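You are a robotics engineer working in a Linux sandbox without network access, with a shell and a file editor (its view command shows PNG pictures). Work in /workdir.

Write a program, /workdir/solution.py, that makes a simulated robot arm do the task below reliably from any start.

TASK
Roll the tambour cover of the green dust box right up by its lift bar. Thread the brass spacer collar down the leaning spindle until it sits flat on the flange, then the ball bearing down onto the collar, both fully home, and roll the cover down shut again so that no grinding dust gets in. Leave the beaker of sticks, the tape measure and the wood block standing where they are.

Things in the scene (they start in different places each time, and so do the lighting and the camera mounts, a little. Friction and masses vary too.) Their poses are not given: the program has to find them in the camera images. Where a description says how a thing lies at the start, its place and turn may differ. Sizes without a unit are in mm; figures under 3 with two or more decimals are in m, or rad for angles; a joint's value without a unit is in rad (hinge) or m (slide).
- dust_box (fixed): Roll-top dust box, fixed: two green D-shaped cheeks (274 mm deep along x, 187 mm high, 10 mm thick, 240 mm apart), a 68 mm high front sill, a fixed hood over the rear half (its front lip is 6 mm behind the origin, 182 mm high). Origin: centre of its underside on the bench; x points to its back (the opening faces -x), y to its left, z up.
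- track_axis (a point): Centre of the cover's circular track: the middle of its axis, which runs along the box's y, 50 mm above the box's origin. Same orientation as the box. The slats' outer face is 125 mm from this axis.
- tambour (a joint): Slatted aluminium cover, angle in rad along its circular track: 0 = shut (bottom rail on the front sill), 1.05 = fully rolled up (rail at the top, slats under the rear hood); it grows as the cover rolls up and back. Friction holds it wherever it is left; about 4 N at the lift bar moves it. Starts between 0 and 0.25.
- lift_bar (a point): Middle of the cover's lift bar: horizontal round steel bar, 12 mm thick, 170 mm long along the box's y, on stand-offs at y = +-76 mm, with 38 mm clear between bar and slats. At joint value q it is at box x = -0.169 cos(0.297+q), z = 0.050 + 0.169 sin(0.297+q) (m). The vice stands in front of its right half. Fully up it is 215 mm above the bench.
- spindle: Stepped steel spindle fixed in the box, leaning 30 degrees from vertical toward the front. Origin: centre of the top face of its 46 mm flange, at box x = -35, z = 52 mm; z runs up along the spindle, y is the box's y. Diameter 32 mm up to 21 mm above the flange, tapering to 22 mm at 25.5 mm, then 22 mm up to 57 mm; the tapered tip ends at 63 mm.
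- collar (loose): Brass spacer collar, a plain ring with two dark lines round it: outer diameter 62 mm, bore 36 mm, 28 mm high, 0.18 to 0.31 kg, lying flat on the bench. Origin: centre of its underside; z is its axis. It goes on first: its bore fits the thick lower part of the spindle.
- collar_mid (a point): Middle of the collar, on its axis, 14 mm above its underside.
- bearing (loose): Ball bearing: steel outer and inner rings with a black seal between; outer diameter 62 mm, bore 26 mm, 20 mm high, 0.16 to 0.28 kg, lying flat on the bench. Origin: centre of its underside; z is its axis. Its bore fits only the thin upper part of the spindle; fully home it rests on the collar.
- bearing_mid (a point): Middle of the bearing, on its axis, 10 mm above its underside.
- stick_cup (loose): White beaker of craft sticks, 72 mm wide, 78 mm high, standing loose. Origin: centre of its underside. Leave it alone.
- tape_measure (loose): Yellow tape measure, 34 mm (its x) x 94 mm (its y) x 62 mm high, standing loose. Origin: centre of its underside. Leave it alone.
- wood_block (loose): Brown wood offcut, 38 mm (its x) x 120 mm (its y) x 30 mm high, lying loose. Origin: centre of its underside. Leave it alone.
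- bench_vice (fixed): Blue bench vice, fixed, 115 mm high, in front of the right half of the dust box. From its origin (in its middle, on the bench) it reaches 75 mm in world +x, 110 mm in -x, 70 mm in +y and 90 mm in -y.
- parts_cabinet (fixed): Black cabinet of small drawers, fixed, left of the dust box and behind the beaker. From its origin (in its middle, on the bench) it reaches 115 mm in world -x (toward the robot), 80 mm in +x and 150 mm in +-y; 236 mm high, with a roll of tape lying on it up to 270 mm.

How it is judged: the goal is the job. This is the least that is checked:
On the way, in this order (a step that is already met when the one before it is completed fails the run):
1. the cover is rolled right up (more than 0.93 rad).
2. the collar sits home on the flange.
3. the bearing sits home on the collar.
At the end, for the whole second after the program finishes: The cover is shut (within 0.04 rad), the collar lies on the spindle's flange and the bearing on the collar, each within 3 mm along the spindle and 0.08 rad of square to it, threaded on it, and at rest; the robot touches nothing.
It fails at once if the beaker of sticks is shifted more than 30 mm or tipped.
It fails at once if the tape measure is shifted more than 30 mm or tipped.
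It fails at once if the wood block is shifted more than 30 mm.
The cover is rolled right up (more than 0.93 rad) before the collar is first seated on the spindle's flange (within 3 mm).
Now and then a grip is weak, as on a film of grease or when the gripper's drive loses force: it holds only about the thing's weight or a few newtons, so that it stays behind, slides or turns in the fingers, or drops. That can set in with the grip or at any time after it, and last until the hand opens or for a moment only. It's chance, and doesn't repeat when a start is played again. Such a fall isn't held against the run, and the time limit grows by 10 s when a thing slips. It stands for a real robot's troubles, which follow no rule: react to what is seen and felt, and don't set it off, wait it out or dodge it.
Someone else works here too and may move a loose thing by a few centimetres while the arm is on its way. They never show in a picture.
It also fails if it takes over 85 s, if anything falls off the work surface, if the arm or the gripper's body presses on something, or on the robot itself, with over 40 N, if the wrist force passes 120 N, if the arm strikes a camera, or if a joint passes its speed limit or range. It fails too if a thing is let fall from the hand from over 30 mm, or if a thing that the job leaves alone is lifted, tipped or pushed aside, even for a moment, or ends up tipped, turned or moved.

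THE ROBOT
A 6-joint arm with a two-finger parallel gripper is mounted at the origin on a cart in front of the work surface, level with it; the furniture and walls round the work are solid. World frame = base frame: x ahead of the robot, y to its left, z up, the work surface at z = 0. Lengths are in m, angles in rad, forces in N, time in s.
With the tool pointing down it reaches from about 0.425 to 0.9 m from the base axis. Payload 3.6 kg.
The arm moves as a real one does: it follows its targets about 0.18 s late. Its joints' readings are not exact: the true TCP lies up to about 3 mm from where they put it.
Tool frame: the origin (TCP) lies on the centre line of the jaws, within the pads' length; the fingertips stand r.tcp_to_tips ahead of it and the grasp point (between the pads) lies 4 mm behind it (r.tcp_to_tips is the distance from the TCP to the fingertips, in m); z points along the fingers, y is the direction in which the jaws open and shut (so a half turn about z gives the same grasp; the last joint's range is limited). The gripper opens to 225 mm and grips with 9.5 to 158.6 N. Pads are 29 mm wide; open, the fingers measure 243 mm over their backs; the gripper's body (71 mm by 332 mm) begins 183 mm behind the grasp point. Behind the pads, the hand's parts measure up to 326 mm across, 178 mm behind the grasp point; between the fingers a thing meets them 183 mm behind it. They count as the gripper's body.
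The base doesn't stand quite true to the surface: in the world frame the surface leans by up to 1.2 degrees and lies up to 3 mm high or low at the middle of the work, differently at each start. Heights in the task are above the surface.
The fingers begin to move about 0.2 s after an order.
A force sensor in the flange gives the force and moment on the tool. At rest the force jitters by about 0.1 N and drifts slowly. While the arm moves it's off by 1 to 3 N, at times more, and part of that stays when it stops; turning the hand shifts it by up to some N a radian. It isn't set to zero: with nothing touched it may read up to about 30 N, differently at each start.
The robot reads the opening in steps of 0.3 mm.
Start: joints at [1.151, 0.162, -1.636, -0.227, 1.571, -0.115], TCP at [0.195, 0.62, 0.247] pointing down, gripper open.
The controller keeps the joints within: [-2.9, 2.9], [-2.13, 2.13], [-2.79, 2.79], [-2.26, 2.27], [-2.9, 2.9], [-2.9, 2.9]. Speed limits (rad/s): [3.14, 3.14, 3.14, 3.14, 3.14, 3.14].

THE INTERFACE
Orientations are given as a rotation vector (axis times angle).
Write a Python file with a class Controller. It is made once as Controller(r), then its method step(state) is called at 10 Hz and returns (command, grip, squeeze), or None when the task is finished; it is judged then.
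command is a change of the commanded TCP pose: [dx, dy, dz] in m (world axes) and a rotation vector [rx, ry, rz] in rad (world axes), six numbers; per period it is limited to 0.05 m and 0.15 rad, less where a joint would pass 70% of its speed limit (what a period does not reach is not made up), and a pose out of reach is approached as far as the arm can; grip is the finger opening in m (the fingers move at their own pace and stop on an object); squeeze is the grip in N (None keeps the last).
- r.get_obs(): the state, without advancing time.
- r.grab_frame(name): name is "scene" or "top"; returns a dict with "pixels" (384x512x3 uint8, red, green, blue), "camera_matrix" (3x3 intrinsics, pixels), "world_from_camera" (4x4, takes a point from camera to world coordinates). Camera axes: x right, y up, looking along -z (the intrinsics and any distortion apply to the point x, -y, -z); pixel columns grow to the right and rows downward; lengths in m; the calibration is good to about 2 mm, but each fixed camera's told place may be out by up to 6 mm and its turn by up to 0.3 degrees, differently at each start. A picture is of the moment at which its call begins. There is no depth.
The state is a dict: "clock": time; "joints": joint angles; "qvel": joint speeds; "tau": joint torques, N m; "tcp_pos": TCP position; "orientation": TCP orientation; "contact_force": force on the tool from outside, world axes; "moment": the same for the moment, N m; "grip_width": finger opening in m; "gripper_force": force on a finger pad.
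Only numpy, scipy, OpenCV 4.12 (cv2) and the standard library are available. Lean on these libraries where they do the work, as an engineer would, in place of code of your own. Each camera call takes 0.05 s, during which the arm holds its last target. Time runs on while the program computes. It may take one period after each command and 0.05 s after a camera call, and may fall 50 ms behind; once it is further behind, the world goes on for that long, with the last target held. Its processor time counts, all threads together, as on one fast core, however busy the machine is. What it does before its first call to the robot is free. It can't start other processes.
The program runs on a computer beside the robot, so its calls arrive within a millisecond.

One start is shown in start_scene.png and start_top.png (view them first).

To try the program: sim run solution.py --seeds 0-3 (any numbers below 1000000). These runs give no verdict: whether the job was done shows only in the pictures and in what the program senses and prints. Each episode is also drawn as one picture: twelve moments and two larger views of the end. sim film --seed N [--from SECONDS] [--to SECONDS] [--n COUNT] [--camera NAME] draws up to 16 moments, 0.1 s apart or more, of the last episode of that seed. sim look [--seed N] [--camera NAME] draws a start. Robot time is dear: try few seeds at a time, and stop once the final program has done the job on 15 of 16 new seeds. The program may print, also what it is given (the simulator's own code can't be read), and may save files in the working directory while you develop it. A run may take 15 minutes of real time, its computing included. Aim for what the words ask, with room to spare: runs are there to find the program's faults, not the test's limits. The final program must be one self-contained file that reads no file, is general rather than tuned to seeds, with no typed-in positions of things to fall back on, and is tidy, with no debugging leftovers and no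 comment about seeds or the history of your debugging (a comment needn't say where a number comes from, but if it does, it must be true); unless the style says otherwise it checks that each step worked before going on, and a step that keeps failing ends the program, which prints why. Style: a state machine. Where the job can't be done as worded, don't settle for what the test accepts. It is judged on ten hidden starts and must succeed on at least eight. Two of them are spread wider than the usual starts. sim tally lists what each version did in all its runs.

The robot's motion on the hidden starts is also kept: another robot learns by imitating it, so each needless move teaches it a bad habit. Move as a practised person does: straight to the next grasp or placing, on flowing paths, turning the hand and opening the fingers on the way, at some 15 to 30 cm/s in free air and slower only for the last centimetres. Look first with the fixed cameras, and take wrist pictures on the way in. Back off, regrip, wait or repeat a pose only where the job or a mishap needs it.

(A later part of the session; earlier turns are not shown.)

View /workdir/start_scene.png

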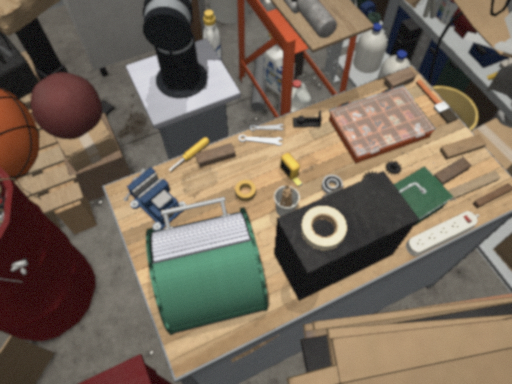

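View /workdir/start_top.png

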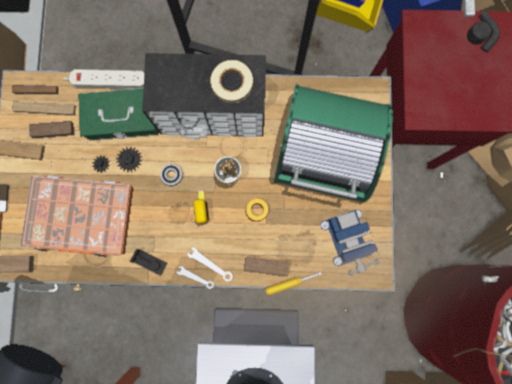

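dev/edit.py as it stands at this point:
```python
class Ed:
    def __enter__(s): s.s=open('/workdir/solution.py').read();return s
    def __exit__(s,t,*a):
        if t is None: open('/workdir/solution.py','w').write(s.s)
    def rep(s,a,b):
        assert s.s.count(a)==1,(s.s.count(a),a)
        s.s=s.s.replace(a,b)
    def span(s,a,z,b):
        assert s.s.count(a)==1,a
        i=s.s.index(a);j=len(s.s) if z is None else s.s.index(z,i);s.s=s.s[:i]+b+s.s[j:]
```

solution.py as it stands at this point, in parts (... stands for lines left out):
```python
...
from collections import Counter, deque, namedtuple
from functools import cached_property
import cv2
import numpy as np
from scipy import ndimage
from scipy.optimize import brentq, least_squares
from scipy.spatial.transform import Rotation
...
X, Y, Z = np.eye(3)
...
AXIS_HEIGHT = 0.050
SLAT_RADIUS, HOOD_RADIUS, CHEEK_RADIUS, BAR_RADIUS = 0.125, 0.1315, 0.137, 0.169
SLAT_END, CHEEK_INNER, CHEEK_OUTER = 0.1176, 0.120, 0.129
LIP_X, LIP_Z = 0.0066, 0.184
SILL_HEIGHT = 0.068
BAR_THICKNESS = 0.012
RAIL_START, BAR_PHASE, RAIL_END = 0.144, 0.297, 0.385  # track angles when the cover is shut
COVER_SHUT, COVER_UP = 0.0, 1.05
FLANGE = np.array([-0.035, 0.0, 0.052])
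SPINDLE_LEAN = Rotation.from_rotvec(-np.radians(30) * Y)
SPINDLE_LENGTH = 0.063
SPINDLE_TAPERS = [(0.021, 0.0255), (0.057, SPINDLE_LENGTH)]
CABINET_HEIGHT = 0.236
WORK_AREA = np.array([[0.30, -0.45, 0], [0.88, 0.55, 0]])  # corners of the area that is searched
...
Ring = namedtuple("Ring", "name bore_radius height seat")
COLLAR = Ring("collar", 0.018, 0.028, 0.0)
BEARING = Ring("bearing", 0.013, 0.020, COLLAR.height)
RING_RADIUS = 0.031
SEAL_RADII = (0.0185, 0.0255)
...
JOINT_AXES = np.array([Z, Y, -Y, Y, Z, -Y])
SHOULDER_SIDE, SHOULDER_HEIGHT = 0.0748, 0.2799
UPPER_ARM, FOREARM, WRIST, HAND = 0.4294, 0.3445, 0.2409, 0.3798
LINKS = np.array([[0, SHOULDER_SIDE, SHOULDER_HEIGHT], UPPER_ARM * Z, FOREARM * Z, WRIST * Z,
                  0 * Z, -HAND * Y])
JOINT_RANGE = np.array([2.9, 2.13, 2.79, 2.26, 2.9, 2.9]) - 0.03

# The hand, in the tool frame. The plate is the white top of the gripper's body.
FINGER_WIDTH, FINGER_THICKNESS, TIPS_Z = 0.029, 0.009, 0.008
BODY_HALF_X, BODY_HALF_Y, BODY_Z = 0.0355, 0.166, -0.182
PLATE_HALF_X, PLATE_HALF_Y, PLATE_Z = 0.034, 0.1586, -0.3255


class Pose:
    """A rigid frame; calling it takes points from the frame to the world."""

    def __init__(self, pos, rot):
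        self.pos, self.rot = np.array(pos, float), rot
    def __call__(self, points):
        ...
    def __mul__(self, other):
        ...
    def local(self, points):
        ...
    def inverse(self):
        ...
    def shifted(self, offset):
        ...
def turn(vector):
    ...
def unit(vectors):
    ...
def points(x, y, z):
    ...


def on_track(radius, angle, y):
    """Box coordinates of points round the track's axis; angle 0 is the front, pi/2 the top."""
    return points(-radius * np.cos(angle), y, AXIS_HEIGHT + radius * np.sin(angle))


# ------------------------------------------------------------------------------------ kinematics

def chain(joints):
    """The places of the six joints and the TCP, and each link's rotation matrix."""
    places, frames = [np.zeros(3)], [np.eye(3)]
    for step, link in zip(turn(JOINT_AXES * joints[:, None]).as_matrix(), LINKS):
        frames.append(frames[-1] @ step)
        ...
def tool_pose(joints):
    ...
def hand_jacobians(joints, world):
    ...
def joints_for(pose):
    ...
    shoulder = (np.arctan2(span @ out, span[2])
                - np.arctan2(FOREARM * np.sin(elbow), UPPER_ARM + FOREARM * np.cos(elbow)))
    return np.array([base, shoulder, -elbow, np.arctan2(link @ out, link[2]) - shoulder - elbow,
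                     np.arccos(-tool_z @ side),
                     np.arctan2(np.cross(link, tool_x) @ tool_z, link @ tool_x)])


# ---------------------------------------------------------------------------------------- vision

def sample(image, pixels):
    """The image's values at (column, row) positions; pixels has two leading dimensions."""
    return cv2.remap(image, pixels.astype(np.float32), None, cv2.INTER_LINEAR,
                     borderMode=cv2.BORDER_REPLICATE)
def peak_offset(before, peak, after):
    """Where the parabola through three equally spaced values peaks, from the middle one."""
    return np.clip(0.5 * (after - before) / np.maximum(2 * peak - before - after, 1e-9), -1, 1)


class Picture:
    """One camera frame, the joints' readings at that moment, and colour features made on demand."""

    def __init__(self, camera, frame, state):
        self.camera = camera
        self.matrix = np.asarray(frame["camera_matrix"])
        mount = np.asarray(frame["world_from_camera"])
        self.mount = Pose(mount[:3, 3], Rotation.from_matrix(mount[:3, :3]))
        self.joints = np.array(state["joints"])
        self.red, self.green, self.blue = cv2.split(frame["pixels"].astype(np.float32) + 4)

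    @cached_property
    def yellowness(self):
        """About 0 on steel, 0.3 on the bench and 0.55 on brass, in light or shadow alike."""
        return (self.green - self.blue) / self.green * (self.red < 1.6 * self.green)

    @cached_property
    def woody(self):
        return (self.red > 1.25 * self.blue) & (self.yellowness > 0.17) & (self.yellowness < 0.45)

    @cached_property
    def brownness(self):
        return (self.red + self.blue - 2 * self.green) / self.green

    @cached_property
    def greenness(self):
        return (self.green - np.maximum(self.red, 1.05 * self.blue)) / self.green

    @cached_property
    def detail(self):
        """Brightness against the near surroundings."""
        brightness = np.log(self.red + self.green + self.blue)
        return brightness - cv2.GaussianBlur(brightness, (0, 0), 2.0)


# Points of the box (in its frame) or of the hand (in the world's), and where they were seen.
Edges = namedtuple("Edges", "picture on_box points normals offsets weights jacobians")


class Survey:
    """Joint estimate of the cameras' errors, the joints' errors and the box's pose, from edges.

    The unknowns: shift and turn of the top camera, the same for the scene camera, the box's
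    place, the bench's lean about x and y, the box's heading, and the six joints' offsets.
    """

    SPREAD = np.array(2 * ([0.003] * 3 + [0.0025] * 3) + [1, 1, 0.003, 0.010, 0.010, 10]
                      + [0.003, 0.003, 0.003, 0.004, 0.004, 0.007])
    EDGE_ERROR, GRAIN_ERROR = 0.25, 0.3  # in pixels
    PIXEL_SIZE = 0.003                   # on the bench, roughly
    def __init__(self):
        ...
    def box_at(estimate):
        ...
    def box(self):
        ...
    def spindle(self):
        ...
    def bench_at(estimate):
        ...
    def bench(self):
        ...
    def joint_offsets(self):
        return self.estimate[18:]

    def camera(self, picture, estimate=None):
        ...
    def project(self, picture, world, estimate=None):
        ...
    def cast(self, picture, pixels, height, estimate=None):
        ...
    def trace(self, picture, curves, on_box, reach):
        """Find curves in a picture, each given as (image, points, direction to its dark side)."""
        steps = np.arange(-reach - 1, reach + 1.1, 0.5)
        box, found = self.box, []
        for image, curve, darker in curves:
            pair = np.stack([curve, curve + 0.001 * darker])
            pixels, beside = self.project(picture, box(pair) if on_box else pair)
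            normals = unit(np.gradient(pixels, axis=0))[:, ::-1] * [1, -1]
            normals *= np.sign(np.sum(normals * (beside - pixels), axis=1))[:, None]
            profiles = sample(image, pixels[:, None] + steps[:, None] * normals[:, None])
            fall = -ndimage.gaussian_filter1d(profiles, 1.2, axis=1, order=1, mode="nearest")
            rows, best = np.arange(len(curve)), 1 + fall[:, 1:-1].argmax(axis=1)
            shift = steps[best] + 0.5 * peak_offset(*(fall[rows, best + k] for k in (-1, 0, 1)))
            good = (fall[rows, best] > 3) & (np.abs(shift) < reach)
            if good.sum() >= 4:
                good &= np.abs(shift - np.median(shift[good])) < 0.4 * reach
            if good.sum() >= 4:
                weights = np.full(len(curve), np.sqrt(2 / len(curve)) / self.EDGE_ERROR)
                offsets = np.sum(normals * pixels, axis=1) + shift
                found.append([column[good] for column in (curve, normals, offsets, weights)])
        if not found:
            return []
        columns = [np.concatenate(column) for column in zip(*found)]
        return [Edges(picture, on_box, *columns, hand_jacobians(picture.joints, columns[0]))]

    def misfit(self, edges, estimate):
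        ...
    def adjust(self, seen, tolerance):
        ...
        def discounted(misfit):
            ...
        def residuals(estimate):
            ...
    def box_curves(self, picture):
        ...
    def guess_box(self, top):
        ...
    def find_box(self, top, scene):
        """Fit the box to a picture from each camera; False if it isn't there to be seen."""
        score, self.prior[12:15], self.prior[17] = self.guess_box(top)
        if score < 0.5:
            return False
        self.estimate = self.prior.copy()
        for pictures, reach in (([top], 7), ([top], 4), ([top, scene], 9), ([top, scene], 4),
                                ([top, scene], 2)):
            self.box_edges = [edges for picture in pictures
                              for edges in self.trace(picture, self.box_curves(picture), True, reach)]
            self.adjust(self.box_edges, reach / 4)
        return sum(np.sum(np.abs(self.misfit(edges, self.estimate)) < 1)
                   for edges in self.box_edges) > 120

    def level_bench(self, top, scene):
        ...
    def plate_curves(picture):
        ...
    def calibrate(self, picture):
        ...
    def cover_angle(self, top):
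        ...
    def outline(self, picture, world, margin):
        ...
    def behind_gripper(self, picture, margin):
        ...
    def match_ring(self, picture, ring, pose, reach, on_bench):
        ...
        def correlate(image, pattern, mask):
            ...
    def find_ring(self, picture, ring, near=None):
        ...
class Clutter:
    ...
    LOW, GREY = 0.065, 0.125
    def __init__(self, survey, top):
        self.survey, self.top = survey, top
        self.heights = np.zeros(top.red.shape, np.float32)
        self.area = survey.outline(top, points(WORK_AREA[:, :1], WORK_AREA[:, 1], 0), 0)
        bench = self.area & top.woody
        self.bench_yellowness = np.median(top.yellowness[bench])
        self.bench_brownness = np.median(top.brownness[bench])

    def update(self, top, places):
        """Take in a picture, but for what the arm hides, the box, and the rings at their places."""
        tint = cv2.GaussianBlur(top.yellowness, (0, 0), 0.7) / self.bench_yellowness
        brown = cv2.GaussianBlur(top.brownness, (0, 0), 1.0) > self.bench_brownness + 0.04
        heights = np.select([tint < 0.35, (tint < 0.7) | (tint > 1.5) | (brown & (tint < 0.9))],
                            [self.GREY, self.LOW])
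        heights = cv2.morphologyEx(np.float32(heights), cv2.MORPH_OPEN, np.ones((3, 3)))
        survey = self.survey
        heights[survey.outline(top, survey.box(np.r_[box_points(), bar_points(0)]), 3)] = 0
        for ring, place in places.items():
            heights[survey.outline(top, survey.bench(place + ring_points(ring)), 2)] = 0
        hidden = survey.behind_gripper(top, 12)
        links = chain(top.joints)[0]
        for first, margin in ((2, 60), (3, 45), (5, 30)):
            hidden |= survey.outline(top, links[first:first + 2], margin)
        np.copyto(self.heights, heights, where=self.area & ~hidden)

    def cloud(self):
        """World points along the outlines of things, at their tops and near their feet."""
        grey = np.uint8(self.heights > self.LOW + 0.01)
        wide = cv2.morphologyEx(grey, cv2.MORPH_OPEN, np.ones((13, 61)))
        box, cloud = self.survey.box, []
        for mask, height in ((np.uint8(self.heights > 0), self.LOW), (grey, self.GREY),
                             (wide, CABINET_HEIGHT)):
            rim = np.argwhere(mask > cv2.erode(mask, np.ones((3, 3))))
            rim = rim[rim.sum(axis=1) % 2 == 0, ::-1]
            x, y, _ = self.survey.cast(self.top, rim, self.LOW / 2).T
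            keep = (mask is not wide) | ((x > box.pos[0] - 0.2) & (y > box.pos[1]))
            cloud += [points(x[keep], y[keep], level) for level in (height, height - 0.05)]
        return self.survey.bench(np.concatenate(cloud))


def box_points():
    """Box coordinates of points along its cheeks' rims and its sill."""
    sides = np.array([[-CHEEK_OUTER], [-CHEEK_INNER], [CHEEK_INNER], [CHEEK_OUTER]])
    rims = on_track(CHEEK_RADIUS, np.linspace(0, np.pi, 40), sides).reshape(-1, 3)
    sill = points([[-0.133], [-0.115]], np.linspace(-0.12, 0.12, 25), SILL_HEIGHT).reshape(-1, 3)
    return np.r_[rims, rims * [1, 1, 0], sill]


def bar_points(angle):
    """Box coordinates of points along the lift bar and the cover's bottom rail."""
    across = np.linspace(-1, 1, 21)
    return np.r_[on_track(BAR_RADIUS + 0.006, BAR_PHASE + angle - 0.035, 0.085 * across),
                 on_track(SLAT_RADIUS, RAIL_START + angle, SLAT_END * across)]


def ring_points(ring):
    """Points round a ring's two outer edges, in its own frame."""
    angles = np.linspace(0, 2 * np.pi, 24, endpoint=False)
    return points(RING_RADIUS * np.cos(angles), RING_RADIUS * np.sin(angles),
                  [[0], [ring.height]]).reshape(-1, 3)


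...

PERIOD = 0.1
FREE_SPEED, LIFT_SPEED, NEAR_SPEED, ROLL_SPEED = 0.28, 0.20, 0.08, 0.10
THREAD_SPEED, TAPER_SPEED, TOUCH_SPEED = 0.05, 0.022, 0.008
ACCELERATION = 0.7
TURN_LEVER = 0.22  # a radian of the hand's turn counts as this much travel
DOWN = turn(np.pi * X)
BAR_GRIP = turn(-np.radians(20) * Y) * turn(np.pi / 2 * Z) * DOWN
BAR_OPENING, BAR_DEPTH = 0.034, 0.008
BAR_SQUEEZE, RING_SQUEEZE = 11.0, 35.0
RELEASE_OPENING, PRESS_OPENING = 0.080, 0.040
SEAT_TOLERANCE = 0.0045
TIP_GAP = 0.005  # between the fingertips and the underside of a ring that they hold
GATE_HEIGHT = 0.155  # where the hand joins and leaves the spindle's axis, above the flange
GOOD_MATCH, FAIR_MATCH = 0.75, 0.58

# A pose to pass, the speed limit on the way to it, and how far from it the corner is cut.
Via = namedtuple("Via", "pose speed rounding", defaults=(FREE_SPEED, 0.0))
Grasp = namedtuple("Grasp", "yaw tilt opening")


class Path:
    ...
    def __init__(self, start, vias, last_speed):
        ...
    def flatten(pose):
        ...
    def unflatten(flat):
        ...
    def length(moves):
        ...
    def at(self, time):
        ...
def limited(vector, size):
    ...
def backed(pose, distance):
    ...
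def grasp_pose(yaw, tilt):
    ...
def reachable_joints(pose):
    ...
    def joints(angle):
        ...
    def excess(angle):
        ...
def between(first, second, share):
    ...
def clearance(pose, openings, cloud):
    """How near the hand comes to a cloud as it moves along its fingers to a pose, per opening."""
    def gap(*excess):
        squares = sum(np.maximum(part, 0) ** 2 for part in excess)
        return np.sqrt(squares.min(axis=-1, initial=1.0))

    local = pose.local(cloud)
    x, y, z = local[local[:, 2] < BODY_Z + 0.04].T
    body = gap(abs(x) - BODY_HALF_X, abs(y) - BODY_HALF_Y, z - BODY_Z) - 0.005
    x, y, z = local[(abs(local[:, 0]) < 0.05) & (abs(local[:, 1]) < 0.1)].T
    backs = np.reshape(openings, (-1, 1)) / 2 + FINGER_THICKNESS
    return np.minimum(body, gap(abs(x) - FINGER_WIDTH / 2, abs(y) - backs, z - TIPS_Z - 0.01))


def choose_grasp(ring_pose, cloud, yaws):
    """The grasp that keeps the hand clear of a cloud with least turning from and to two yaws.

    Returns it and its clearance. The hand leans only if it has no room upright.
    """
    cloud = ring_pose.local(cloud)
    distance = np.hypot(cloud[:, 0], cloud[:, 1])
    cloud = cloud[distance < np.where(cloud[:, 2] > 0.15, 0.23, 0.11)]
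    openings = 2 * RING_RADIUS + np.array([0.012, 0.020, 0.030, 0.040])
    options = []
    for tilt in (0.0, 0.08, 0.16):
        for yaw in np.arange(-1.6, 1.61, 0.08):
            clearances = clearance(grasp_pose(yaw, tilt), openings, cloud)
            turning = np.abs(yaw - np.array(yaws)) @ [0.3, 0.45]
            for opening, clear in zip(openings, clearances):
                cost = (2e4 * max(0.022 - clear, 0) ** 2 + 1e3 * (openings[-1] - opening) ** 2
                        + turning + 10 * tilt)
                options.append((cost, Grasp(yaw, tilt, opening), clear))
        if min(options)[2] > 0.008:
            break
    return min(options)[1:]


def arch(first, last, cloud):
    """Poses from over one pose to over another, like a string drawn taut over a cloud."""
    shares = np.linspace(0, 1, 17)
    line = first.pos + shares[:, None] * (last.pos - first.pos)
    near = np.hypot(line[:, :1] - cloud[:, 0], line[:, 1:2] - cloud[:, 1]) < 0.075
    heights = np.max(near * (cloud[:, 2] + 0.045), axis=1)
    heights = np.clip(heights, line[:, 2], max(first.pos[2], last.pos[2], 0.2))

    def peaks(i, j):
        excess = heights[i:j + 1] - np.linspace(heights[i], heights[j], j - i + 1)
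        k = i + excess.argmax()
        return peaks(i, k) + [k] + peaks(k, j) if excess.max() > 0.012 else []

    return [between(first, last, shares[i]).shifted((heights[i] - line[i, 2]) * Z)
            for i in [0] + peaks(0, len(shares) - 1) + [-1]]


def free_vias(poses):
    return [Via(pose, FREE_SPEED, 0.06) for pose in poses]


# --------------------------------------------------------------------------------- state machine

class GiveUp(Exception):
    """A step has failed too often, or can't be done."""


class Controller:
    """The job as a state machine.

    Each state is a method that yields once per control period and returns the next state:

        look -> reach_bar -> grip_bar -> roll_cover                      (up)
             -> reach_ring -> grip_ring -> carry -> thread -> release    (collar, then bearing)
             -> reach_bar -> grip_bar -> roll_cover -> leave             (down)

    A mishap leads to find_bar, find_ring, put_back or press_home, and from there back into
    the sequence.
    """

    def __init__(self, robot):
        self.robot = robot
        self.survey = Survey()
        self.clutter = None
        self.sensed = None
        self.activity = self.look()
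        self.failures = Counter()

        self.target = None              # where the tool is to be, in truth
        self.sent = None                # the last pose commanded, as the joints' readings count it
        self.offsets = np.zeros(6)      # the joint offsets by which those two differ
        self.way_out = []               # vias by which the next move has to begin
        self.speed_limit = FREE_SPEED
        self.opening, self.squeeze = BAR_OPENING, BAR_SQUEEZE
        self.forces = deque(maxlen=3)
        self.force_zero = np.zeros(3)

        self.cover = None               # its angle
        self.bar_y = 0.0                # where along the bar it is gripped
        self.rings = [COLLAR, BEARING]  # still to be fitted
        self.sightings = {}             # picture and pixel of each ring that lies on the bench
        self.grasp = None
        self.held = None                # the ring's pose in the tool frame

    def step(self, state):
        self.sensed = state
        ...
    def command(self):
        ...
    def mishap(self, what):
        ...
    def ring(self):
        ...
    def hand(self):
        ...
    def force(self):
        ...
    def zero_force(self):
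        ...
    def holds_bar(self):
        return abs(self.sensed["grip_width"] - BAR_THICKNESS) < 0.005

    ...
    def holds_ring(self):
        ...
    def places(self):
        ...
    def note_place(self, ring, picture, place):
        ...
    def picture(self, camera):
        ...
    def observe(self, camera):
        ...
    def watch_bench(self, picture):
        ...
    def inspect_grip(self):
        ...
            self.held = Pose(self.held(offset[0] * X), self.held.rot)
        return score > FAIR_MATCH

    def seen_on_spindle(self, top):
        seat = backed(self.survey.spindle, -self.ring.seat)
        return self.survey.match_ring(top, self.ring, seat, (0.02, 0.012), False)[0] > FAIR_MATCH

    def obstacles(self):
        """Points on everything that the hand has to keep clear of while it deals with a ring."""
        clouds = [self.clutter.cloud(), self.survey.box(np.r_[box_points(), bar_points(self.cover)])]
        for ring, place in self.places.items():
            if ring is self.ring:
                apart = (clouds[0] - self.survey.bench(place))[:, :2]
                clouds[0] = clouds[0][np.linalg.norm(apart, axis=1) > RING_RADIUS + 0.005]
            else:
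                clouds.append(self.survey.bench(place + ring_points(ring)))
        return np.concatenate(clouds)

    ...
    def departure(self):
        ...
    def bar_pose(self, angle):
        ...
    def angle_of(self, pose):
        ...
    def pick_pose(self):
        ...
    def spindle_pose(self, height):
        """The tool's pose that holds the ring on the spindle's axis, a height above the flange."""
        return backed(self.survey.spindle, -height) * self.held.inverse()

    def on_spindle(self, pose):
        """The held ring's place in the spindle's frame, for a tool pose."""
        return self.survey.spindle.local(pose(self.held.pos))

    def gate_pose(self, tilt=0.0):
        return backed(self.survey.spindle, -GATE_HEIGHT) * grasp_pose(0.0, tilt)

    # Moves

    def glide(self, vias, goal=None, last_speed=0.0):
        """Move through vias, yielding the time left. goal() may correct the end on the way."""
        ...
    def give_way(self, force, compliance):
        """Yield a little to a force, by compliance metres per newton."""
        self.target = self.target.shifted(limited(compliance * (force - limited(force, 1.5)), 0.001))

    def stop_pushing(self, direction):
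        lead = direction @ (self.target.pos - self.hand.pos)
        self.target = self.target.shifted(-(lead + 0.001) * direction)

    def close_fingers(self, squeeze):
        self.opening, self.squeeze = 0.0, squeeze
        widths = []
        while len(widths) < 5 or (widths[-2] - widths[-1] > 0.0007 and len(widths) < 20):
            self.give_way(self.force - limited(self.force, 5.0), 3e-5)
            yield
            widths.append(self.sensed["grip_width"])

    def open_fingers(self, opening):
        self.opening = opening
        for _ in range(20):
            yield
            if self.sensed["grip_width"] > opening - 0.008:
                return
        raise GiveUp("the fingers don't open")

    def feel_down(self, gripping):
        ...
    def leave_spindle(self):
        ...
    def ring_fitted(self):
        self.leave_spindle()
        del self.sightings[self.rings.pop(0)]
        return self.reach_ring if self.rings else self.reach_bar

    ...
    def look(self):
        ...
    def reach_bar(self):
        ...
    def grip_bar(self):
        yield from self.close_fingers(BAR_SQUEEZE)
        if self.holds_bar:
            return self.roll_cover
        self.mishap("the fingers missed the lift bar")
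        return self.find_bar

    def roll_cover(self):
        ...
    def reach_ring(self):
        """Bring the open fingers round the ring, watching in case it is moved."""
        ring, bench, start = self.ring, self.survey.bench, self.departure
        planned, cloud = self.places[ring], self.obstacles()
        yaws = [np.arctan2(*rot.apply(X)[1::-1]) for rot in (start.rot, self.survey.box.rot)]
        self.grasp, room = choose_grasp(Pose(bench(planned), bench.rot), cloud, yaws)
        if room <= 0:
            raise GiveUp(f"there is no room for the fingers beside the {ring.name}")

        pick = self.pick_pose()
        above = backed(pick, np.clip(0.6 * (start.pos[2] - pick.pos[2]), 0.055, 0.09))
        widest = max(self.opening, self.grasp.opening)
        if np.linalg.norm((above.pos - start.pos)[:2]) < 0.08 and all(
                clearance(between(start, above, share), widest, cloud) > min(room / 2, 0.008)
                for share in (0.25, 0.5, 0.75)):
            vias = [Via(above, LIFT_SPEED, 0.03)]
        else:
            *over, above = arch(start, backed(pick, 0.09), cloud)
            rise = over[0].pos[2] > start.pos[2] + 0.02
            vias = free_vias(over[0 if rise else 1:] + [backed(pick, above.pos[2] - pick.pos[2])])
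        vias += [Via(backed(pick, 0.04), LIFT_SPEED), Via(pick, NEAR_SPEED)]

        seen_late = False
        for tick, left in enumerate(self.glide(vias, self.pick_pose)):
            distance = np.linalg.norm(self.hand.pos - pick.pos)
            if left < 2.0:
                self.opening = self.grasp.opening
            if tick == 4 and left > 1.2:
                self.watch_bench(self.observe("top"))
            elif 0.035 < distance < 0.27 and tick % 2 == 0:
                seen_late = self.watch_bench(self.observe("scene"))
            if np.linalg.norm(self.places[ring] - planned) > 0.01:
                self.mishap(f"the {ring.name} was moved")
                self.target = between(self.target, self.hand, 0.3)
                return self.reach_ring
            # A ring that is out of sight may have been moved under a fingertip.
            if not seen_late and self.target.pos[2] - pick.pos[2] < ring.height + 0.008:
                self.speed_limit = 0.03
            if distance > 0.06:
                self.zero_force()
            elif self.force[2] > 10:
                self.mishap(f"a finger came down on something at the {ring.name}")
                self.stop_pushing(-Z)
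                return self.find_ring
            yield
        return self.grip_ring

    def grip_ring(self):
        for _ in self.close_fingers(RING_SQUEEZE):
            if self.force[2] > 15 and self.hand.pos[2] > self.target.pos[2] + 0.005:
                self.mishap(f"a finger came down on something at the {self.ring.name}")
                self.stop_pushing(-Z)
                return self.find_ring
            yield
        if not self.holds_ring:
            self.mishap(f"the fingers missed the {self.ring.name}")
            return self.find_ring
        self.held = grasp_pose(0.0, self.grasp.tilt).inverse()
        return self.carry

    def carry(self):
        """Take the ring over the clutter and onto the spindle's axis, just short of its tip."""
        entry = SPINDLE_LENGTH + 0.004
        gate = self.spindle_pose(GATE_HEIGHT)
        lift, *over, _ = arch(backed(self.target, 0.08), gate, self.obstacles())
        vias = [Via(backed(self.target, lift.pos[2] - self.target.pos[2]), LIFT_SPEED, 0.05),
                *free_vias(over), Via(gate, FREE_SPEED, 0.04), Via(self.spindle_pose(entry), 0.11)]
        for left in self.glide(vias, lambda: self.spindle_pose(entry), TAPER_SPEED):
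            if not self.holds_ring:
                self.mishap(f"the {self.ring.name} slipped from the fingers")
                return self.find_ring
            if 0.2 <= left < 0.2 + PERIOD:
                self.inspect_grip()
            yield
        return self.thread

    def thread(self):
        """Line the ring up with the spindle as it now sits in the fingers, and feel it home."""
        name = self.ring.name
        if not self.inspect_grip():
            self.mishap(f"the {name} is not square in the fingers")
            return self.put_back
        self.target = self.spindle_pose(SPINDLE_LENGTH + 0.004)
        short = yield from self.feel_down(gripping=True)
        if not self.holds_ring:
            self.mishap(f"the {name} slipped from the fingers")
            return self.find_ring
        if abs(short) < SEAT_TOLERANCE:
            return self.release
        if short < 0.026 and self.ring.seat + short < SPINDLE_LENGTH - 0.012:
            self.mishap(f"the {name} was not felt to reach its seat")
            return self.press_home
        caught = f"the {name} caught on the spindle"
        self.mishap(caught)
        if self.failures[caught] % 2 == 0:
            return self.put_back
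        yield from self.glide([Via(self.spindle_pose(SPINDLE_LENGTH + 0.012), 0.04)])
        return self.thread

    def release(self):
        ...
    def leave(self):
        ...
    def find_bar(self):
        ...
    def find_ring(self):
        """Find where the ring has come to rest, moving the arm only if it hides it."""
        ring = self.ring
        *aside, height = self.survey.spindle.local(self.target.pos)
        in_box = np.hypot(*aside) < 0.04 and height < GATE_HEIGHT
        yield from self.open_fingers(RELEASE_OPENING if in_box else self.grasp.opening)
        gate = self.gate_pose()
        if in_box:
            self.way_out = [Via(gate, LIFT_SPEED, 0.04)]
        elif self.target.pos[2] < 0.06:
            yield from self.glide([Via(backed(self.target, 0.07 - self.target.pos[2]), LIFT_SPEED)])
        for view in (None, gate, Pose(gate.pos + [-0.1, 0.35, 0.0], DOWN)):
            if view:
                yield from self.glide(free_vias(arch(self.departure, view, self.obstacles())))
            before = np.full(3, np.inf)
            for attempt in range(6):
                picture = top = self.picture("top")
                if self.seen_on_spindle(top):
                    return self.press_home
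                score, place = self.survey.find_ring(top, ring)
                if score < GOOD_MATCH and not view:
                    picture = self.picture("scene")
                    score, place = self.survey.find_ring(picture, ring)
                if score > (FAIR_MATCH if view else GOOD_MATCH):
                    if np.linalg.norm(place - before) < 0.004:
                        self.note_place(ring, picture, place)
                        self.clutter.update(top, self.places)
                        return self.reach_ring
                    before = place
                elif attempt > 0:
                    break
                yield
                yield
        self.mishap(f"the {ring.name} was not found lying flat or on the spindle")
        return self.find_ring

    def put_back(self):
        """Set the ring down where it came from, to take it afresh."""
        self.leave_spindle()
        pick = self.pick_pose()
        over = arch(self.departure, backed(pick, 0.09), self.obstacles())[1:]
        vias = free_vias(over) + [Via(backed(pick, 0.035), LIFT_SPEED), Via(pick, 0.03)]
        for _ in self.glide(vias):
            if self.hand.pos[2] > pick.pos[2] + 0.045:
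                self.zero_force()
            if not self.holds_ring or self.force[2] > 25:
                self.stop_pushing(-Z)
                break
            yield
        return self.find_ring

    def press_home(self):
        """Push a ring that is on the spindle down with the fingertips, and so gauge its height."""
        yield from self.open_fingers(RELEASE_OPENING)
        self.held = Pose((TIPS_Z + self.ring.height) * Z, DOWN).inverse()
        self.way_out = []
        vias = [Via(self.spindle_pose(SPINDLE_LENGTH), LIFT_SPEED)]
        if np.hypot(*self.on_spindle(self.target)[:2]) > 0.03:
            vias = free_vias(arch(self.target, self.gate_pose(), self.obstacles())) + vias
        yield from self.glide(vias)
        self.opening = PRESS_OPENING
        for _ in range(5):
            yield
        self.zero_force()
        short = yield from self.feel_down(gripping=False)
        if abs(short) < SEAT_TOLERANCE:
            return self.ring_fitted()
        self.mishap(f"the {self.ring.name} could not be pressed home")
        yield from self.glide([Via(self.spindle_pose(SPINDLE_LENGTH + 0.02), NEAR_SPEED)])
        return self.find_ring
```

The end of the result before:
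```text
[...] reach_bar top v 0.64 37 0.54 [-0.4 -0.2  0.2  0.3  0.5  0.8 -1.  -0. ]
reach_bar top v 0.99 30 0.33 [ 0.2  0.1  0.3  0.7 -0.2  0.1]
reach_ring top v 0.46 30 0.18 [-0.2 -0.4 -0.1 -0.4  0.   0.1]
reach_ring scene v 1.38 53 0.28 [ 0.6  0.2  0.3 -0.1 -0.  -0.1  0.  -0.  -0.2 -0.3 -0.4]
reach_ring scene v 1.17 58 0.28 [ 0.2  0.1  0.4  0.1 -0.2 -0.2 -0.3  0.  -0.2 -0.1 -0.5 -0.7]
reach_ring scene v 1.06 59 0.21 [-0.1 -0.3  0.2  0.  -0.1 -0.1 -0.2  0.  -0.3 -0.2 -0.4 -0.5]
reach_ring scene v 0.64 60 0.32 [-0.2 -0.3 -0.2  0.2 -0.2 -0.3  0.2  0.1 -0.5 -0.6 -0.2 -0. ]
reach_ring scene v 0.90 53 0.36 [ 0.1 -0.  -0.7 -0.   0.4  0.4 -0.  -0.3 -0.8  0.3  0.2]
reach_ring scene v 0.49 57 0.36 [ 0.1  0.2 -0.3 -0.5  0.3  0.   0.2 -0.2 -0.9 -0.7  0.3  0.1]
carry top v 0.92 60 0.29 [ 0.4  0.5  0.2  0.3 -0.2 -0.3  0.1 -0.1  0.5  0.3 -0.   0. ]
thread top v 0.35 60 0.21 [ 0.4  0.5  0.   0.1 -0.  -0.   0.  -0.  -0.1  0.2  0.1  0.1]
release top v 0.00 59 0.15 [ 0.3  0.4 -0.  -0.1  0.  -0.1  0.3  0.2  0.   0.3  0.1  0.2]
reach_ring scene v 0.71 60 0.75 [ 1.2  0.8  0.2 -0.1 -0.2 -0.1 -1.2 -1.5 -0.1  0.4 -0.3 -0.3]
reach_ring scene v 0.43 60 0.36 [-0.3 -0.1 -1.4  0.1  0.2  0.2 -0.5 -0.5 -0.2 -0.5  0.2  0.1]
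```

```bash
cd /workdir; sed -n '1,/^    return S/p' dev/t9.py > dev/t10.py; cat >> dev/t10.py <<'E'
for s in (15,19,11,9,6):
  S=replay(s,False);ST=[[p for p in D[s][1] if np.all(p[2]['joints']==e.picture.joints)][0][2] for e in S.hand_edges];U=[(S.project(e.picture,e.points)-[256,192])/384 for e in S.hand_edges]
  for name,k in (('none',[0,0,0,0]),('lag',[1,0,0,0]),('roll',[1,1,0,0]),('lash',[0,0,1,0]),('sag',[0,0,0,1]),('all',[1,1,1,1])):
    sp=np.r_[[.03*k[0]]*2,[.03*k[1]]*2,[.002*k[2]]*6,[.004*k[3]]*3]+1e-8
    def mis(x):
        o=[]
        for e,st,u in zip(S.hand_edges,ST,U):
            c=int(e.picture.camera=='scene');j=e.jacobians
            o.append(S.misfit(e._replace(points=e.points+(x[24+c]+x[26+c]*u[:,1:])*(j@st['qvel'])+j@(x[28:34]*np.tanh(st['qvel']/.03)+np.r_[0,x[34:37],0,0]*st['tau']/50)),x[:24]))
        return o
    def res(x): return np.concatenate([(x[:24]-S.prior)/S.SPREAD,x[24:]/sp]+[e.weights*m/(1+(m/.6)**2)**.35 for e,m in zip(S.hand_edges+S.box_edges,mis(x)+[S.misfit(e,x[:24]) for e in S.box_edges])])
    r=least_squares(res,np.r_[S.estimate,0*sp],x_scale=np.r_[[.003]*24,sp],max_nfev=12);print(s,name,'%.0f %.2f'%(r.cost,np.concatenate(mis(r.x)).std()),r.x[12:15]*1e3,r.x[18:]*1e3)
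E
OMP_NUM_THREADS=1 python3 dev/t10.py
```

```text
15 none 161 0.42 [ 711.4 -157.3   -7. ] [-3.8 -4.8  1.2  6.7  1.2  8.1 -0.  -0.  -0.   0.  -0.  -0.   0.   0.   0.   0.  -0.   0.   0. ]
15 lag 81 0.26 [ 711.5 -155.9   -6. ] [ -0.9  -3.9  -1.6   4.4   3.3  10.1  -9.7 -11.1   0.    0.   -0.    0.    0.   -0.    0.    0.    0.    0.   -0. ]
15 roll 81 0.26 [ 711.6 -155.9   -6. ] [-0.9 -3.8 -1.5  4.6  3.7 10.4 -9.7 -9.6  2.2  4.3 -0.   0.   0.  -0.   0.   0.   0.   0.  -0. ]
15 lash 124 0.34 [ 712.6 -156.8   -5.5] [-2.5 -4.6  2.   6.6  1.4  7.3 -0.  -0.  -0.   0.  -2.6 -0.1  1.4  3.3  0.5 -3.8 -0.   0.   0. ]
15 sag 157 0.41 [ 711.3 -157.3   -7.4] [-4.1 -4.9 -0.2  7.6  1.6  7.8 -0.  -0.  -0.   0.  -0.   0.  -0.   0.   0.   0.  -0.4  2.3  5.4]
15 all 78 0.25 [ 711.6 -156.2   -6. ] [-1.  -4.  -1.6  5.3  2.7  9.8 -7.8 -9.  -1.6  5.2 -0.4  0.3  0.   0.4  0.1  0.1 -0.1  1.2 -0.4]
19 none 124 0.38 [ 703.3 -148.6   -2.9] [ 2.2 -4.5  1.1  7.6  0.6  7.5 -0.  -0.  -0.   0.  -0.  -0.   0.  -0.   0.   0.  -0.   0.  -0. ]
19 lag 75 0.25 [ 703.3 -148.6   -0.5] [  2.8  -4.3  -1.1   3.5  -0.3  10.2 -10.5  -8.4   0.    0.   -0.    0.   -0.   -0.    0.    0.    0.    0.   -0. ]
19 roll 74 0.25 [ 703.3 -148.4   -0.4] [  2.9  -4.1  -1.1   3.    0.2  10.9 -11.1  -4.3   3.3  15.9  -0.    0.    0.   -0.    0.    0.    0.    0.   -0. ]
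19 lash 115 0.36 [ 704.  -148.4   -2.4] [ 2.7 -4.   1.7  7.4  1.3  7.8 -0.  -0.  -0.   0.  -1.4 -0.5  0.3  0.2  0.6 -0.8  0.  -0.  -0. ]
19 sag 122 0.38 [ 703.6 -148.6   -2.8] [ 2.  -4.6  1.2  8.2  0.8  7.1 -0.  -0.  -0.   0.  -0.  -0.   0.   0.   0.   0.  -0.5  1.  -2.2]
19 all 72 0.24 [ 703.1 -148.4   -0.6] [  3.   -4.5  -2.    3.4   0.2  11.1 -10.8  -4.9   1.5  16.4   0.1   0.1  -0.6  -0.5   0.6   1.   -0.1   1.6  -0.5]
11 none 93 0.35 [ 695.8 -171.    -3.5] [ 0.7 -2.9  3.7  5.   0.4  8.4 -0.  -0.  -0.   0.  -0.   0.  -0.   0.   0.  -0.   0.  -0.  -0. ]
11 lag 59 0.27 [ 694.9 -170.2   -1.5] [ 2.  -3.2  0.3  0.   0.1 10.7 -8.4 -7.7 -0.  -0.  -0.   0.   0.  -0.   0.  -0.  -0.   0.  -0. ]
11 roll 59 0.27 [ 694.8 -170.2   -1.4] [ 1.9 -3.4  0.4  0.2 -0.1 10.2 -8.1 -9.3 -1.6 -5.2  0.   0.   0.  -0.  -0.  -0.  -0.   0.  -0. ]
11 lash 84 0.31 [ 695.8 -171.4   -3.3] [-0.  -3.8  3.2  5.  -0.9  6.4 -0.  -0.  -0.   0.  -1.4  0.4  0.1  1.9  0.1 -3.7 -0.  -0.  -0. ]
11 sag 89 0.33 [ 695.5 -170.8   -2.9] [ 0.5 -4.1  5.3  3.1  0.4  7.7 -0.  -0.  -0.   0.  -0.   0.   0.  -0.   0.  -0.  -0.2 -4.  -2.2]
11 all 58 0.26 [ 694.9 -170.5   -1.1] [ 1.8 -3.7  1.   0.2 -0.6  9.8 -7.5 -9.6 -2.4 -6.7 -0.   0.5  0.6  0.6  0.  -0.  -0.7 -0.6 -0.2]
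9 none 72 0.28 [ 717.8 -180.4   -1. ] [ 1.2 -4.1  1.4  3.1  1.3 10.3 -0.  -0.  -0.   0.  -0.   0.  -0.  -0.   0.   0.   0.  -0.  -0. ]
9 lag 62 0.25 [ 717.7 -180.    -1.1] [ 1.5 -4.1 -0.7  1.   3.4 11.9 -3.9 -4.6 -0.   0.  -0.   0.  -0.  -0.   0.   0.   0.   0.  -0. ]
9 roll 62 0.25 [ 717.6 -180.    -1.1] [ 1.5 -4.1 -0.8  0.8  3.3 11.9 -3.9 -2.9 -0.7  5.1 -0.   0.   0.  -0.   0.   0.   0.   0.  -0. ]
9 lash 66 0.27 [ 717.6 -180.2   -1.7] [ 2.1 -3.6 -0.   1.4  1.4 11.3 -0.  -0.  -0.   0.  -1.5 -0.  -0.6 -1.2  0.8 -1.2  0.  -0.  -0. ]
9 sag 70 0.28 [ 717.8 -180.4   -1.2] [ 1.5 -3.4  1.8  1.8  1.1 10.7 -0.  -0.  -0.   0.  -0.   0.  -0.  -0.   0.   0.   0.3 -1.2 -2.6]
9 all 59 0.25 [ 717.6 -180.1   -1.6] [ 1.9 -3.6 -1.4  0.3  2.6 12.3 -4.2 -2.9 -2.7  6.8  0.1  0.4 -0.3 -0.5 -0.1  0.8  0.3  0.4 -1.1]
6 none 47 0.21 [ 709.5 -177.4    0.4] [ 2.8 -3.   2.2  3.5 -0.2 10.9 -0.   0.  -0.  -0.  -0.   0.  -0.  -0.   0.   0.   0.   0.  -0. ]
6 lag 47 0.20 [ 709.5 -177.5    0.3] [ 3.  -3.   1.7  3.1 -0.2 11.  -1.2  0.8 -0.   0.  -0.   0.  -0.  -0.   0.  -0.   0.   0.  -0. ]
6 roll 46 0.20 [ 709.4 -177.5    0.2] [ 3.  -3.   1.4  2.8 -0.5 10.8 -1.2  2.7 -1.9  6.  -0.   0.  -0.  -0.   0.   0.   0.   0.  -0. ]
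6 lash 45 0.20 [ 709.4 -177.3   -0.5] [ 3.2 -2.3  1.4  2.8 -0.6 11.2 -0.   0.  -0.  -0.  -0.6 -0.1 -0.4 -1.5  0.9 -0.6 -0.  -0.  -0. ]
6 sag 46 0.20 [ 709.5 -177.5    0.1] [ 2.9 -2.8  2.   2.8 -0.3 10.9 -0.   0.  -0.  -0.  -0.   0.  -0.  -0.   0.   0.   0.2  0.1 -2.9]
6 all 45 0.19 [ 709.3 -177.4   -0.6] [ 3.2 -2.4  1.1  2.2 -0.9 10.9 -0.5  1.  -1.2  1.  -0.5  0.1 -0.4 -1.4  0.9 -0.5 -0.2 -0.2 -1.5]
```

```bash
cd /workdir; cat > dev/e6.py <<'E'
from edit import Ed
with Ed() as e:
    # picture delay
    e.rep('''        self.joints = np.array(state["joints"])
''','''        self.joints, self.joint_speeds = np.array(state["joints"]), np.array(state["qvel"])
''')
    e.rep("the box's heading, and the six joints' offsets.","the box's heading, the six joints' offsets, and how\n    much later than the joints' readings a picture is.")
    e.rep("+ [0.003, 0.003, 0.003, 0.004, 0.004, 0.007])","+ [0.003, 0.003, 0.003, 0.004, 0.004, 0.008] + [0.008])")
    e.rep("return self.estimate[18:]","return self.estimate[18:24]")
    e.rep("""        return [Edges(picture, on_box, *columns, hand_jacobians(picture.joints, columns[0]))]""","""        jacobians = hand_jacobians(picture.joints, columns[0])
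        jacobians = np.dstack([jacobians, jacobians @ picture.joint_speeds])
        return [Edges(picture, on_box, *columns, jacobians)]""")
    # clutter and strays
    e.span("        self.heights = np.zeros(top.red.shape","        bench = self.area &","""        self.area = survey.outline(top, points(WORK_AREA[:, :1], WORK_AREA[:, 1], 0), 0)
        self.area &= ~survey.outline(top, survey.box(box_points(COVER_SHUT)), 3)
        self.heights = np.float32(self.area * self.LOW)
""")
    e.rep('''    def update(self, top, places):
        """Take in a picture, but for what the arm hides, the box, and the rings at their places."""''','''    def behind_arm(self, top):
        hidden = self.survey.behind_gripper(top, 12)
        links = chain(top.joints)[0]
        for first, margin in ((2, 60), (3, 45), (5, 30)):
            hidden |= self.survey.outline(top, links[first:first + 2], margin)
        return hidden

    def update(self, top, places):
        """Take in a picture, but for what the arm hides and the rings at their places."""''')
    e.span("        survey = self.survey\n        heights[","    def cloud(",'''        for ring, place in places.items():
            heights[self.survey.outline(top, self.survey.bench(place + ring_points(ring)), 2)] = 0
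        np.copyto(self.heights, heights, where=self.area & ~self.behind_arm(top))

    def find_stray(self, top, ring):
        """Look for a patch of a ring's colour in the open box or where the bench was bare.

        Returns its place, and the hand's yaw across its length if it is oblong; or else None.
        """
        survey = self.survey
        inside = survey.outline(top, survey.box(points([[-0.115], [-0.02]], [-0.11, 0.11], 0.03)), 0)
        bare = self.area & (cv2.dilate(self.heights, np.ones((5, 5))) == 0)
        tint = top.yellowness / self.bench_yellowness
        if ring is COLLAR:
            mask = (tint > 1.45) & (top.red > top.green) & (inside | bare)
        else:
            inside &= ~survey.outline(top, survey.spindle(ring_points(COLLAR)), 1)
            inside &= top.blue > 1.6 * np.median(top.blue[inside])
            mask = (tint < 0.4) & (inside | bare)
        hidden = np.uint8(self.behind_arm(top))
        mask = cv2.morphologyEx(np.uint8(mask > hidden), cv2.MORPH_OPEN, np.ones((2, 2)))
        _, labels, stats, _ = cv2.connectedComponentsWithStats(
            cv2.morphologyEx(mask, cv2.MORPH_CLOSE, np.ones((5, 5))))
        areas = stats[:, cv2.CC_STAT_AREA]
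        areas[np.r_[0, labels[cv2.dilate(hidden, np.ones((5, 5))) > 0]]] = 0
        if areas.max() < 100:
            return None
        patch = survey.cast(top, np.argwhere(labels == areas.argmax())[:, ::-1], RING_RADIUS)
        spreads, directions = np.linalg.eigh(np.cov(patch[:, :2].T))
        if not 0.048 < np.ptp(patch[:, :2] @ directions[:, 1]) < 0.08:
            return None
        yaw = np.arctan2(*directions[::-1, 0] * np.copysign(1, directions[0, 0]))
        return patch.mean(axis=0) * [1, 1, 0], yaw if spreads[1] > 1.3 * spreads[0] else None

''')
    e.span("def box_points():","def ring_points",'''def box_points(cover):
    """Box coordinates of points along its cheeks, sill, lift bar and rail, and round its spindle."""
    across = np.linspace(-1, 1, 25)
    sides = np.array([[-CHEEK_OUTER], [-CHEEK_INNER], [CHEEK_INNER], [CHEEK_OUTER]])
    rims = on_track(CHEEK_RADIUS, np.linspace(0, np.pi, 40), sides).reshape(-1, 3)
    sill = points([[-0.133], [-0.115]], CHEEK_INNER * across, SILL_HEIGHT).reshape(-1, 3)
    bar = on_track(BAR_RADIUS + 0.006, BAR_PHASE + cover - 0.035, 0.085 * across)
    rail = on_track(SLAT_RADIUS, RAIL_START + cover, SLAT_END * across)
    spindle = Pose(FLANGE, SPINDLE_LEAN)(ring_points(COLLAR))
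    return np.r_[rims, rims * [1, 1, 0], sill, bar, rail, spindle]


''')
    e.rep("np.r_[box_points(), bar_points(self.cover)]","box_points(self.cover)")
    # planning
    e.span("    backs = np.reshape","def choose_grasp",'''    pads = np.reshape(openings, (-1, 1)) / 2
    beside = np.maximum(abs(y) - pads - FINGER_THICKNESS, np.minimum(pads, RING_RADIUS) - abs(y))
    return np.minimum(body, gap(abs(x) - FINGER_WIDTH / 2, beside, z - TIPS_Z - 0.01))


''')
    e.rep("def choose_grasp(ring_pose, cloud, yaws)","def choose_grasp(ring_pose, cloud, yaws, candidates=ALL_YAWS)")
    e.rep("for yaw in np.arange(-1.6, 1.61, 0.08):","for yaw in candidates:")
    e.rep("GOOD_MATCH, FAIR","ALL_YAWS = np.arange(-1.6, 1.61, 0.08)\nGOOD_MATCH, FAIR")
    e.rep("def arch(first",'''def choose_spot(bench, rot, cloud):
    """A pose, turned by rot and just over the bench, with room to set a ring down."""
    def room(pose):
        near = cloud[np.linalg.norm(cloud - pose.pos, axis=1) < 0.35]
        apart = np.linalg.norm((near - pose.pos)[:, :2], axis=1).min() - RING_RADIUS
        overreach = max(np.max(np.abs(joints_for(pose)) - JOINT_RANGE), 0)
        return min(apart, 2 * clearance(pose, RELEASE_OPENING, near)[0]) - 0.1 * overreach

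    spots = points(np.arange(0.45, 0.68, 0.025)[:, None], np.arange(-0.1, 0.33, 0.025), TIPS_Z)
    return max((Pose(spot, rot) for spot in bench(spots.reshape(-1, 3))), key=room)


def arch(first''')
    e.span("def free_vias(poses)","# ------------------------------------------------------------------------------",'''def crossing(start, end, cloud):
    """Vias over a cloud, from a pose to one that the hand then leaves along its fingers."""
    *over, above = arch(start, end, cloud)
    if over[0].pos[2] < start.pos[2] + 0.02:
        del over[0]
    return [Via(pose, FREE_SPEED, 0.06) for pose in over + [backed(end, above.pos[2] - end.pos[2])]]


''')
    e.span("            *over, above = arch(start, backed(pick","        vias += [Via(backed(pick, 0.04)","            vias = crossing(start, backed(pick, 0.09), cloud)\n")
    e.rep("*free_vias(over), Via(gate,","*(Via(pose, FREE_SPEED, 0.06) for pose in over),\n                Via(gate,")
    # fingers
    e.span("    def close_fingers","    def open_fingers",'''    def close_fingers(self, width, squeeze):
        """Close on a thing of a known width, yielding if it isn't quite in the middle."""
        self.opening, self.squeeze = max(width - 0.02, 0.0), squeeze
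        before = np.inf
        for tick in range(14):
            self.give_way(self.force - limited(self.force, 5.0), 3e-5)
            yield
            now = self.sensed["grip_width"]
            if tick > 3 and before - now < 0.0007 and now < width + 0.004:
                return
            before = now

    def lower(self, pose, height):
        """Go over a pose and then slowly down to it; False if something stops the hand first."""
        slow = backed(pose, height)
        vias = crossing(self.departure, backed(pose, height + 0.04), self.obstacles())
        for _ in self.glide(vias + [Via(slow, LIFT_SPEED), Via(pose, TAPER_SPEED)]):
            if self.hand.pos[2] > slow.pos[2]:
                self.zero_force()
            elif self.force[2] > 7:
                self.stop_pushing(pose.rot.apply(Z))
                return False
            yield
        return True

''')
    e.rep("self.close_fingers(BAR_SQUEEZE)","self.close_fingers(BAR_THICKNESS, BAR_SQUEEZE)")
    e.rep("self.close_fingers(RING_SQUEEZE)","self.close_fingers(2 * RING_RADIUS, RING_SQUEEZE)")
    e.rep('abs(self.sensed["grip_width"] - BAR_THICKNESS) < 0.005','-0.005 < self.sensed["grip_width"] - BAR_THICKNESS < 0.009')
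    e.rep('''in the fingers")
            return self.put_back''','''in the fingers")
            self.leave_spindle()
            return self.put_down''')
    e.rep('''% 2 == 0:
            return self.put_back''','''% 2 == 0:
            self.leave_spindle()
            return self.put_down''')
    e.rep("""A mishap leads to find_bar, find_ring, put_back or press_home, and from there back into
    the sequence.""","""A mishap leads to find_bar, find_ring, fish_out, put_down or press_home, and from there
    back into the sequence.""")
    e.rep("""in the tool frame

    def step""","""in the tool frame
        self.stray_yaw = None           # the yaw that a fallen ring has to be taken with, if any
        self.lean = 0.0                 # how far to lean the hand so that a ring put down falls flat

    def step""")
    e.rep("    def obstacles(self):",'''    def spot_ring(self):
        """Look for a lost ring. Returns the state that deals with it as it lies, or None."""
        top = self.picture("top")
        if self.seen_on_spindle(top):
            return self.press_home
        for camera in ("top", "scene"):
            picture = top if camera == "top" else self.picture(camera)
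            score, place = self.survey.find_ring(picture, self.ring)
            if score > GOOD_MATCH and not self.in_box(place):
                self.note_place(self.ring, picture, place)
                return self.reach_ring
        stray = self.clutter.find_stray(top, self.ring)
        if stray:
            place, self.stray_yaw = stray
            self.note_place(self.ring, top, place)
            return self.fish_out
        return None

    def in_box(self, place):
        return np.all(np.abs(self.survey.box.local(place)[:2]) < CHEEK_RADIUS)

    def obstacles(self):''')
    e.rep("""    def gate_pose(self, tilt=0.0):
        return backed(self.survey.spindle, -GATE_HEIGHT) * grasp_pose(0.0, tilt)""","""    def gate_pose(self):
        return backed(self.survey.spindle, -GATE_HEIGHT) * grasp_pose(0.0, 0.0)""")
    e.span('''        ring = self.ring
        *aside''',"    def press_home",'''        *aside, height = self.survey.spindle.local(self.target.pos)
        if np.hypot(*aside) < 0.02 and height < GATE_HEIGHT:
            yield from self.open_fingers(RELEASE_OPENING)
            self.way_out = [Via(self.gate_pose(), LIFT_SPEED, 0.04)]
        else:
            yield from self.open_fingers(self.grasp.opening)
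            rise = (0.2 if self.in_box(self.target.pos) else 0.08) - self.target.pos[2]
            if rise > 0.01:
                yield from self.glide([Via(backed(self.target, rise), LIFT_SPEED)])
        views = [self.gate_pose(), ASIDE] if self.target.pos[1] > 0.17 else [ASIDE, self.gate_pose()]
        for view in [None] + views:
            if view:
                yield from self.glide(crossing(self.departure, view, self.obstacles()))
            last_state = None
            for attempt in range(6):
                yield
                yield
                before = self.places[self.ring]
                state = self.spot_ring()
                at_rest = np.linalg.norm(self.places[self.ring] - before) < 0.004
                if state and state == last_state and at_rest:
                    return state
                if not state and attempt > 0:
                    break
                last_state = state
        raise GiveUp(f"the {self.ring.name} is nowhere to be seen")

    def fish_out(self):
        """Take up a ring that has fallen into the box, or leans or stands on its rim."""
        name, bench, place = self.ring.name, self.survey.bench, self.places[self.ring]
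        self.mishap(f"the {name} isn't lying flat on the bench")
        yaw = self.survey.box.rot.as_rotvec()[2] if self.stray_yaw is None else self.stray_yaw
        candidates = ALL_YAWS if self.stray_yaw is None else yaw + np.array([-0.1, 0, 0.1])
        self.grasp, room = choose_grasp(Pose(bench(place + STRAY_HEIGHT * Z), bench.rot),
                                        self.obstacles(), [yaw, yaw], candidates)
        if room <= 0:
            raise GiveUp(f"there is no room for the fingers beside the {name}")
        self.opening = self.grasp.opening
        pick = self.pick_pose().shifted(STRAY_HEIGHT * Z)
        yield from self.lower(pick, 0.065)
        yield from self.close_fingers(2 * RING_RADIUS, RING_SQUEEZE)
        if self.sensed["grip_width"] < self.opening + 0.003:
            return self.find_ring
        self.way_out = [Via(backed(pick, 0.07), NEAR_SPEED), Via(backed(pick, 0.14), LIFT_SPEED, 0.03)]
        self.lean = 0.5 if self.in_box(place) else -0.5
        return self.put_down

    def put_down(self):
        """Set the ring down on a clear spot of the bench, to take it afresh."""
        self.grasp, self.lean = Grasp(0.0, self.lean, RELEASE_OPENING), 0.0
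        rot = grasp_pose(self.grasp.yaw, self.grasp.tilt).rot
        yield from self.lower(choose_spot(self.survey.bench, rot, self.obstacles()), 0.05)
        return self.find_ring

''')
    e.rep("free_vias(arch(self.target, self.gate_pose(), self.obstacles())) + vias","crossing(self.target, self.gate_pose(), self.obstacles()) + vias")
    e.rep("BAR_GRIP =","ASIDE = Pose([0.42, 0.38, 0.18], turn(0.9 * Z) * DOWN)  # leaves the top camera a clear view\nBAR_GRIP =")
    e.rep("GATE_HEIGHT = 0.155","STRAY_HEIGHT = 0.012  # how much higher a fallen ring is taken, since it may lie on something\nGATE_HEIGHT = 0.155")
    e.rep('''slowly down to it; False if something stops the hand first."""''','''slowly down to it, unless something stops the hand first."""''')
    e.rep("""                return False
            yield
        return True
""","""                return
            yield
""")
E
(cd dev; python3 e6.py); cat > dev/t11.py <<'E'
import pickle,glob,sys,time;sys.path.insert(0,'/workdir')
from solution import *
np.set_printoptions(precision=3,suppress=True,linewidth=200)
for fn in sorted(glob.glob('data/drops/*.pkl')):
    log,pics=pickle.load(open(fn,'rb'));P=[Picture(p[1],p[3],p[2]) for p in pics];C=Controller(None);C.picture=lambda c:P[c=='scene'];C.sensed=pics[0][2];list(C.look());C.cover=1.05;S=C.survey;o=[]
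    for p,raw in zip(P,pics):
        if raw[0]=='find_ring' and raw[1]=='top':
            C.rings=[COLLAR,BEARING][2-raw[5]:];r=C.clutter.find_stray(p,C.ring)
            if r:
                C.note_place(C.ring,p,r[0]);y=r[1] or -.24
                g=choose_grasp(Pose(S.bench(r[0]+.012*Z),S.bench.rot),C.obstacles(),[y,y],ALL_YAWS if r[1] is None else y+np.array([-.1,0,.1]))
                o.append((S.box.local(r[0])[:2],r[1],np.array(g[0]),round(g[1],4)))
    t=time.time();sp=[choose_spot(S.bench,grasp_pose(0,l).rot,C.obstacles()) for l in(.5,-.5,0)]
    print(fn,len(o),o[:1],[(p.pos[:2],joints_for(p)[2:4]) for p in sp],'%.2f'%((time.time()-t)/3))
E
python3 dev/t11.py
python3 - <<'E'
s=open('/workdir/dev/wrap.txt').read()
s=s.replace("_C.__init__(s,r)","_C.__init__(s,r);print(s._fn)").replace(";print(s._fn);print('pics'",";print('pics'")
s=s.replace("        return o\n","        elif np.linalg.norm(s.force)>55 or len(s._log)%50==0: _pk.dump((s._log,[]),open(s._fn,'wb'))\n        return o\n")
open('/workdir/dev/wrap.txt','w').write(s)
E
```

```text
data/drops/a12.pkl 0 [] [(array([0.6, 0.3]), array([-2.387, -2.069])), (array([0.45, 0.1 ]), array([-1.89 , -0.205])), (array([0.5, 0. ]), array([-2.448, -1.119]))] 0.15
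data/drops/a13.pkl 0 [] [(array([0.575, 0.275]), array([-2.489, -2.172])), (array([0.5 , 0.25]), array([-1.609, -0.094])), (array([0.5 , 0.25]), array([-2.279, -1.029]))] 0.15
data/drops/a14.pkl 0 [] [(array([0.625, 0.075]), array([-2.556, -2.356])), (array([0.475, 0.   ]), array([-1.836, -0.184])), (array([0.5, 0. ]), array([-2.447, -1.116]))] 0.17
data/drops/a15.pkl 14 [(array([-0.088, -0.017]), np.float64(0.14361649758585118), array([0.044, 0.16 , 0.102]), np.float64(0.0))] [(array([0.575, 0.275]), array([-2.488, -2.183])), (array([0.475, 0.05 ]), array([-1.83 , -0.181])), (array([0.525, 0.025]), array([-2.378, -1.093]))] 0.18
data/drops/a16.pkl 14 [(array([-0.091, -0.015]), np.float64(-0.058171224426289844), array([-0.158,  0.08 ,  0.092]), np.float64(0.0028))] [(array([0.575, 0.25 ]), array([-2.523, -2.249])), (array([0.475, 0.025]), array([-1.832, -0.176])), (array([0.6 , 0.25]), array([-2.017, -0.922]))] 0.18
data/drops/a18.pkl 0 [] [(array([0.65, 0.25]), array([-2.331, -2.051])), (array([0.45, 0.05]), array([-1.911, -0.219])), (array([ 0.5, -0. ]), array([-2.451, -1.133]))] 0.18
data/drops/a19.pkl 0 [] [(array([0.65, 0.25]), array([-2.333, -2.04 ])), (array([0.45, 0.25]), array([-1.771, -0.172])), (array([0.45, 0.25]), array([-2.405, -1.094]))] 0.18
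```

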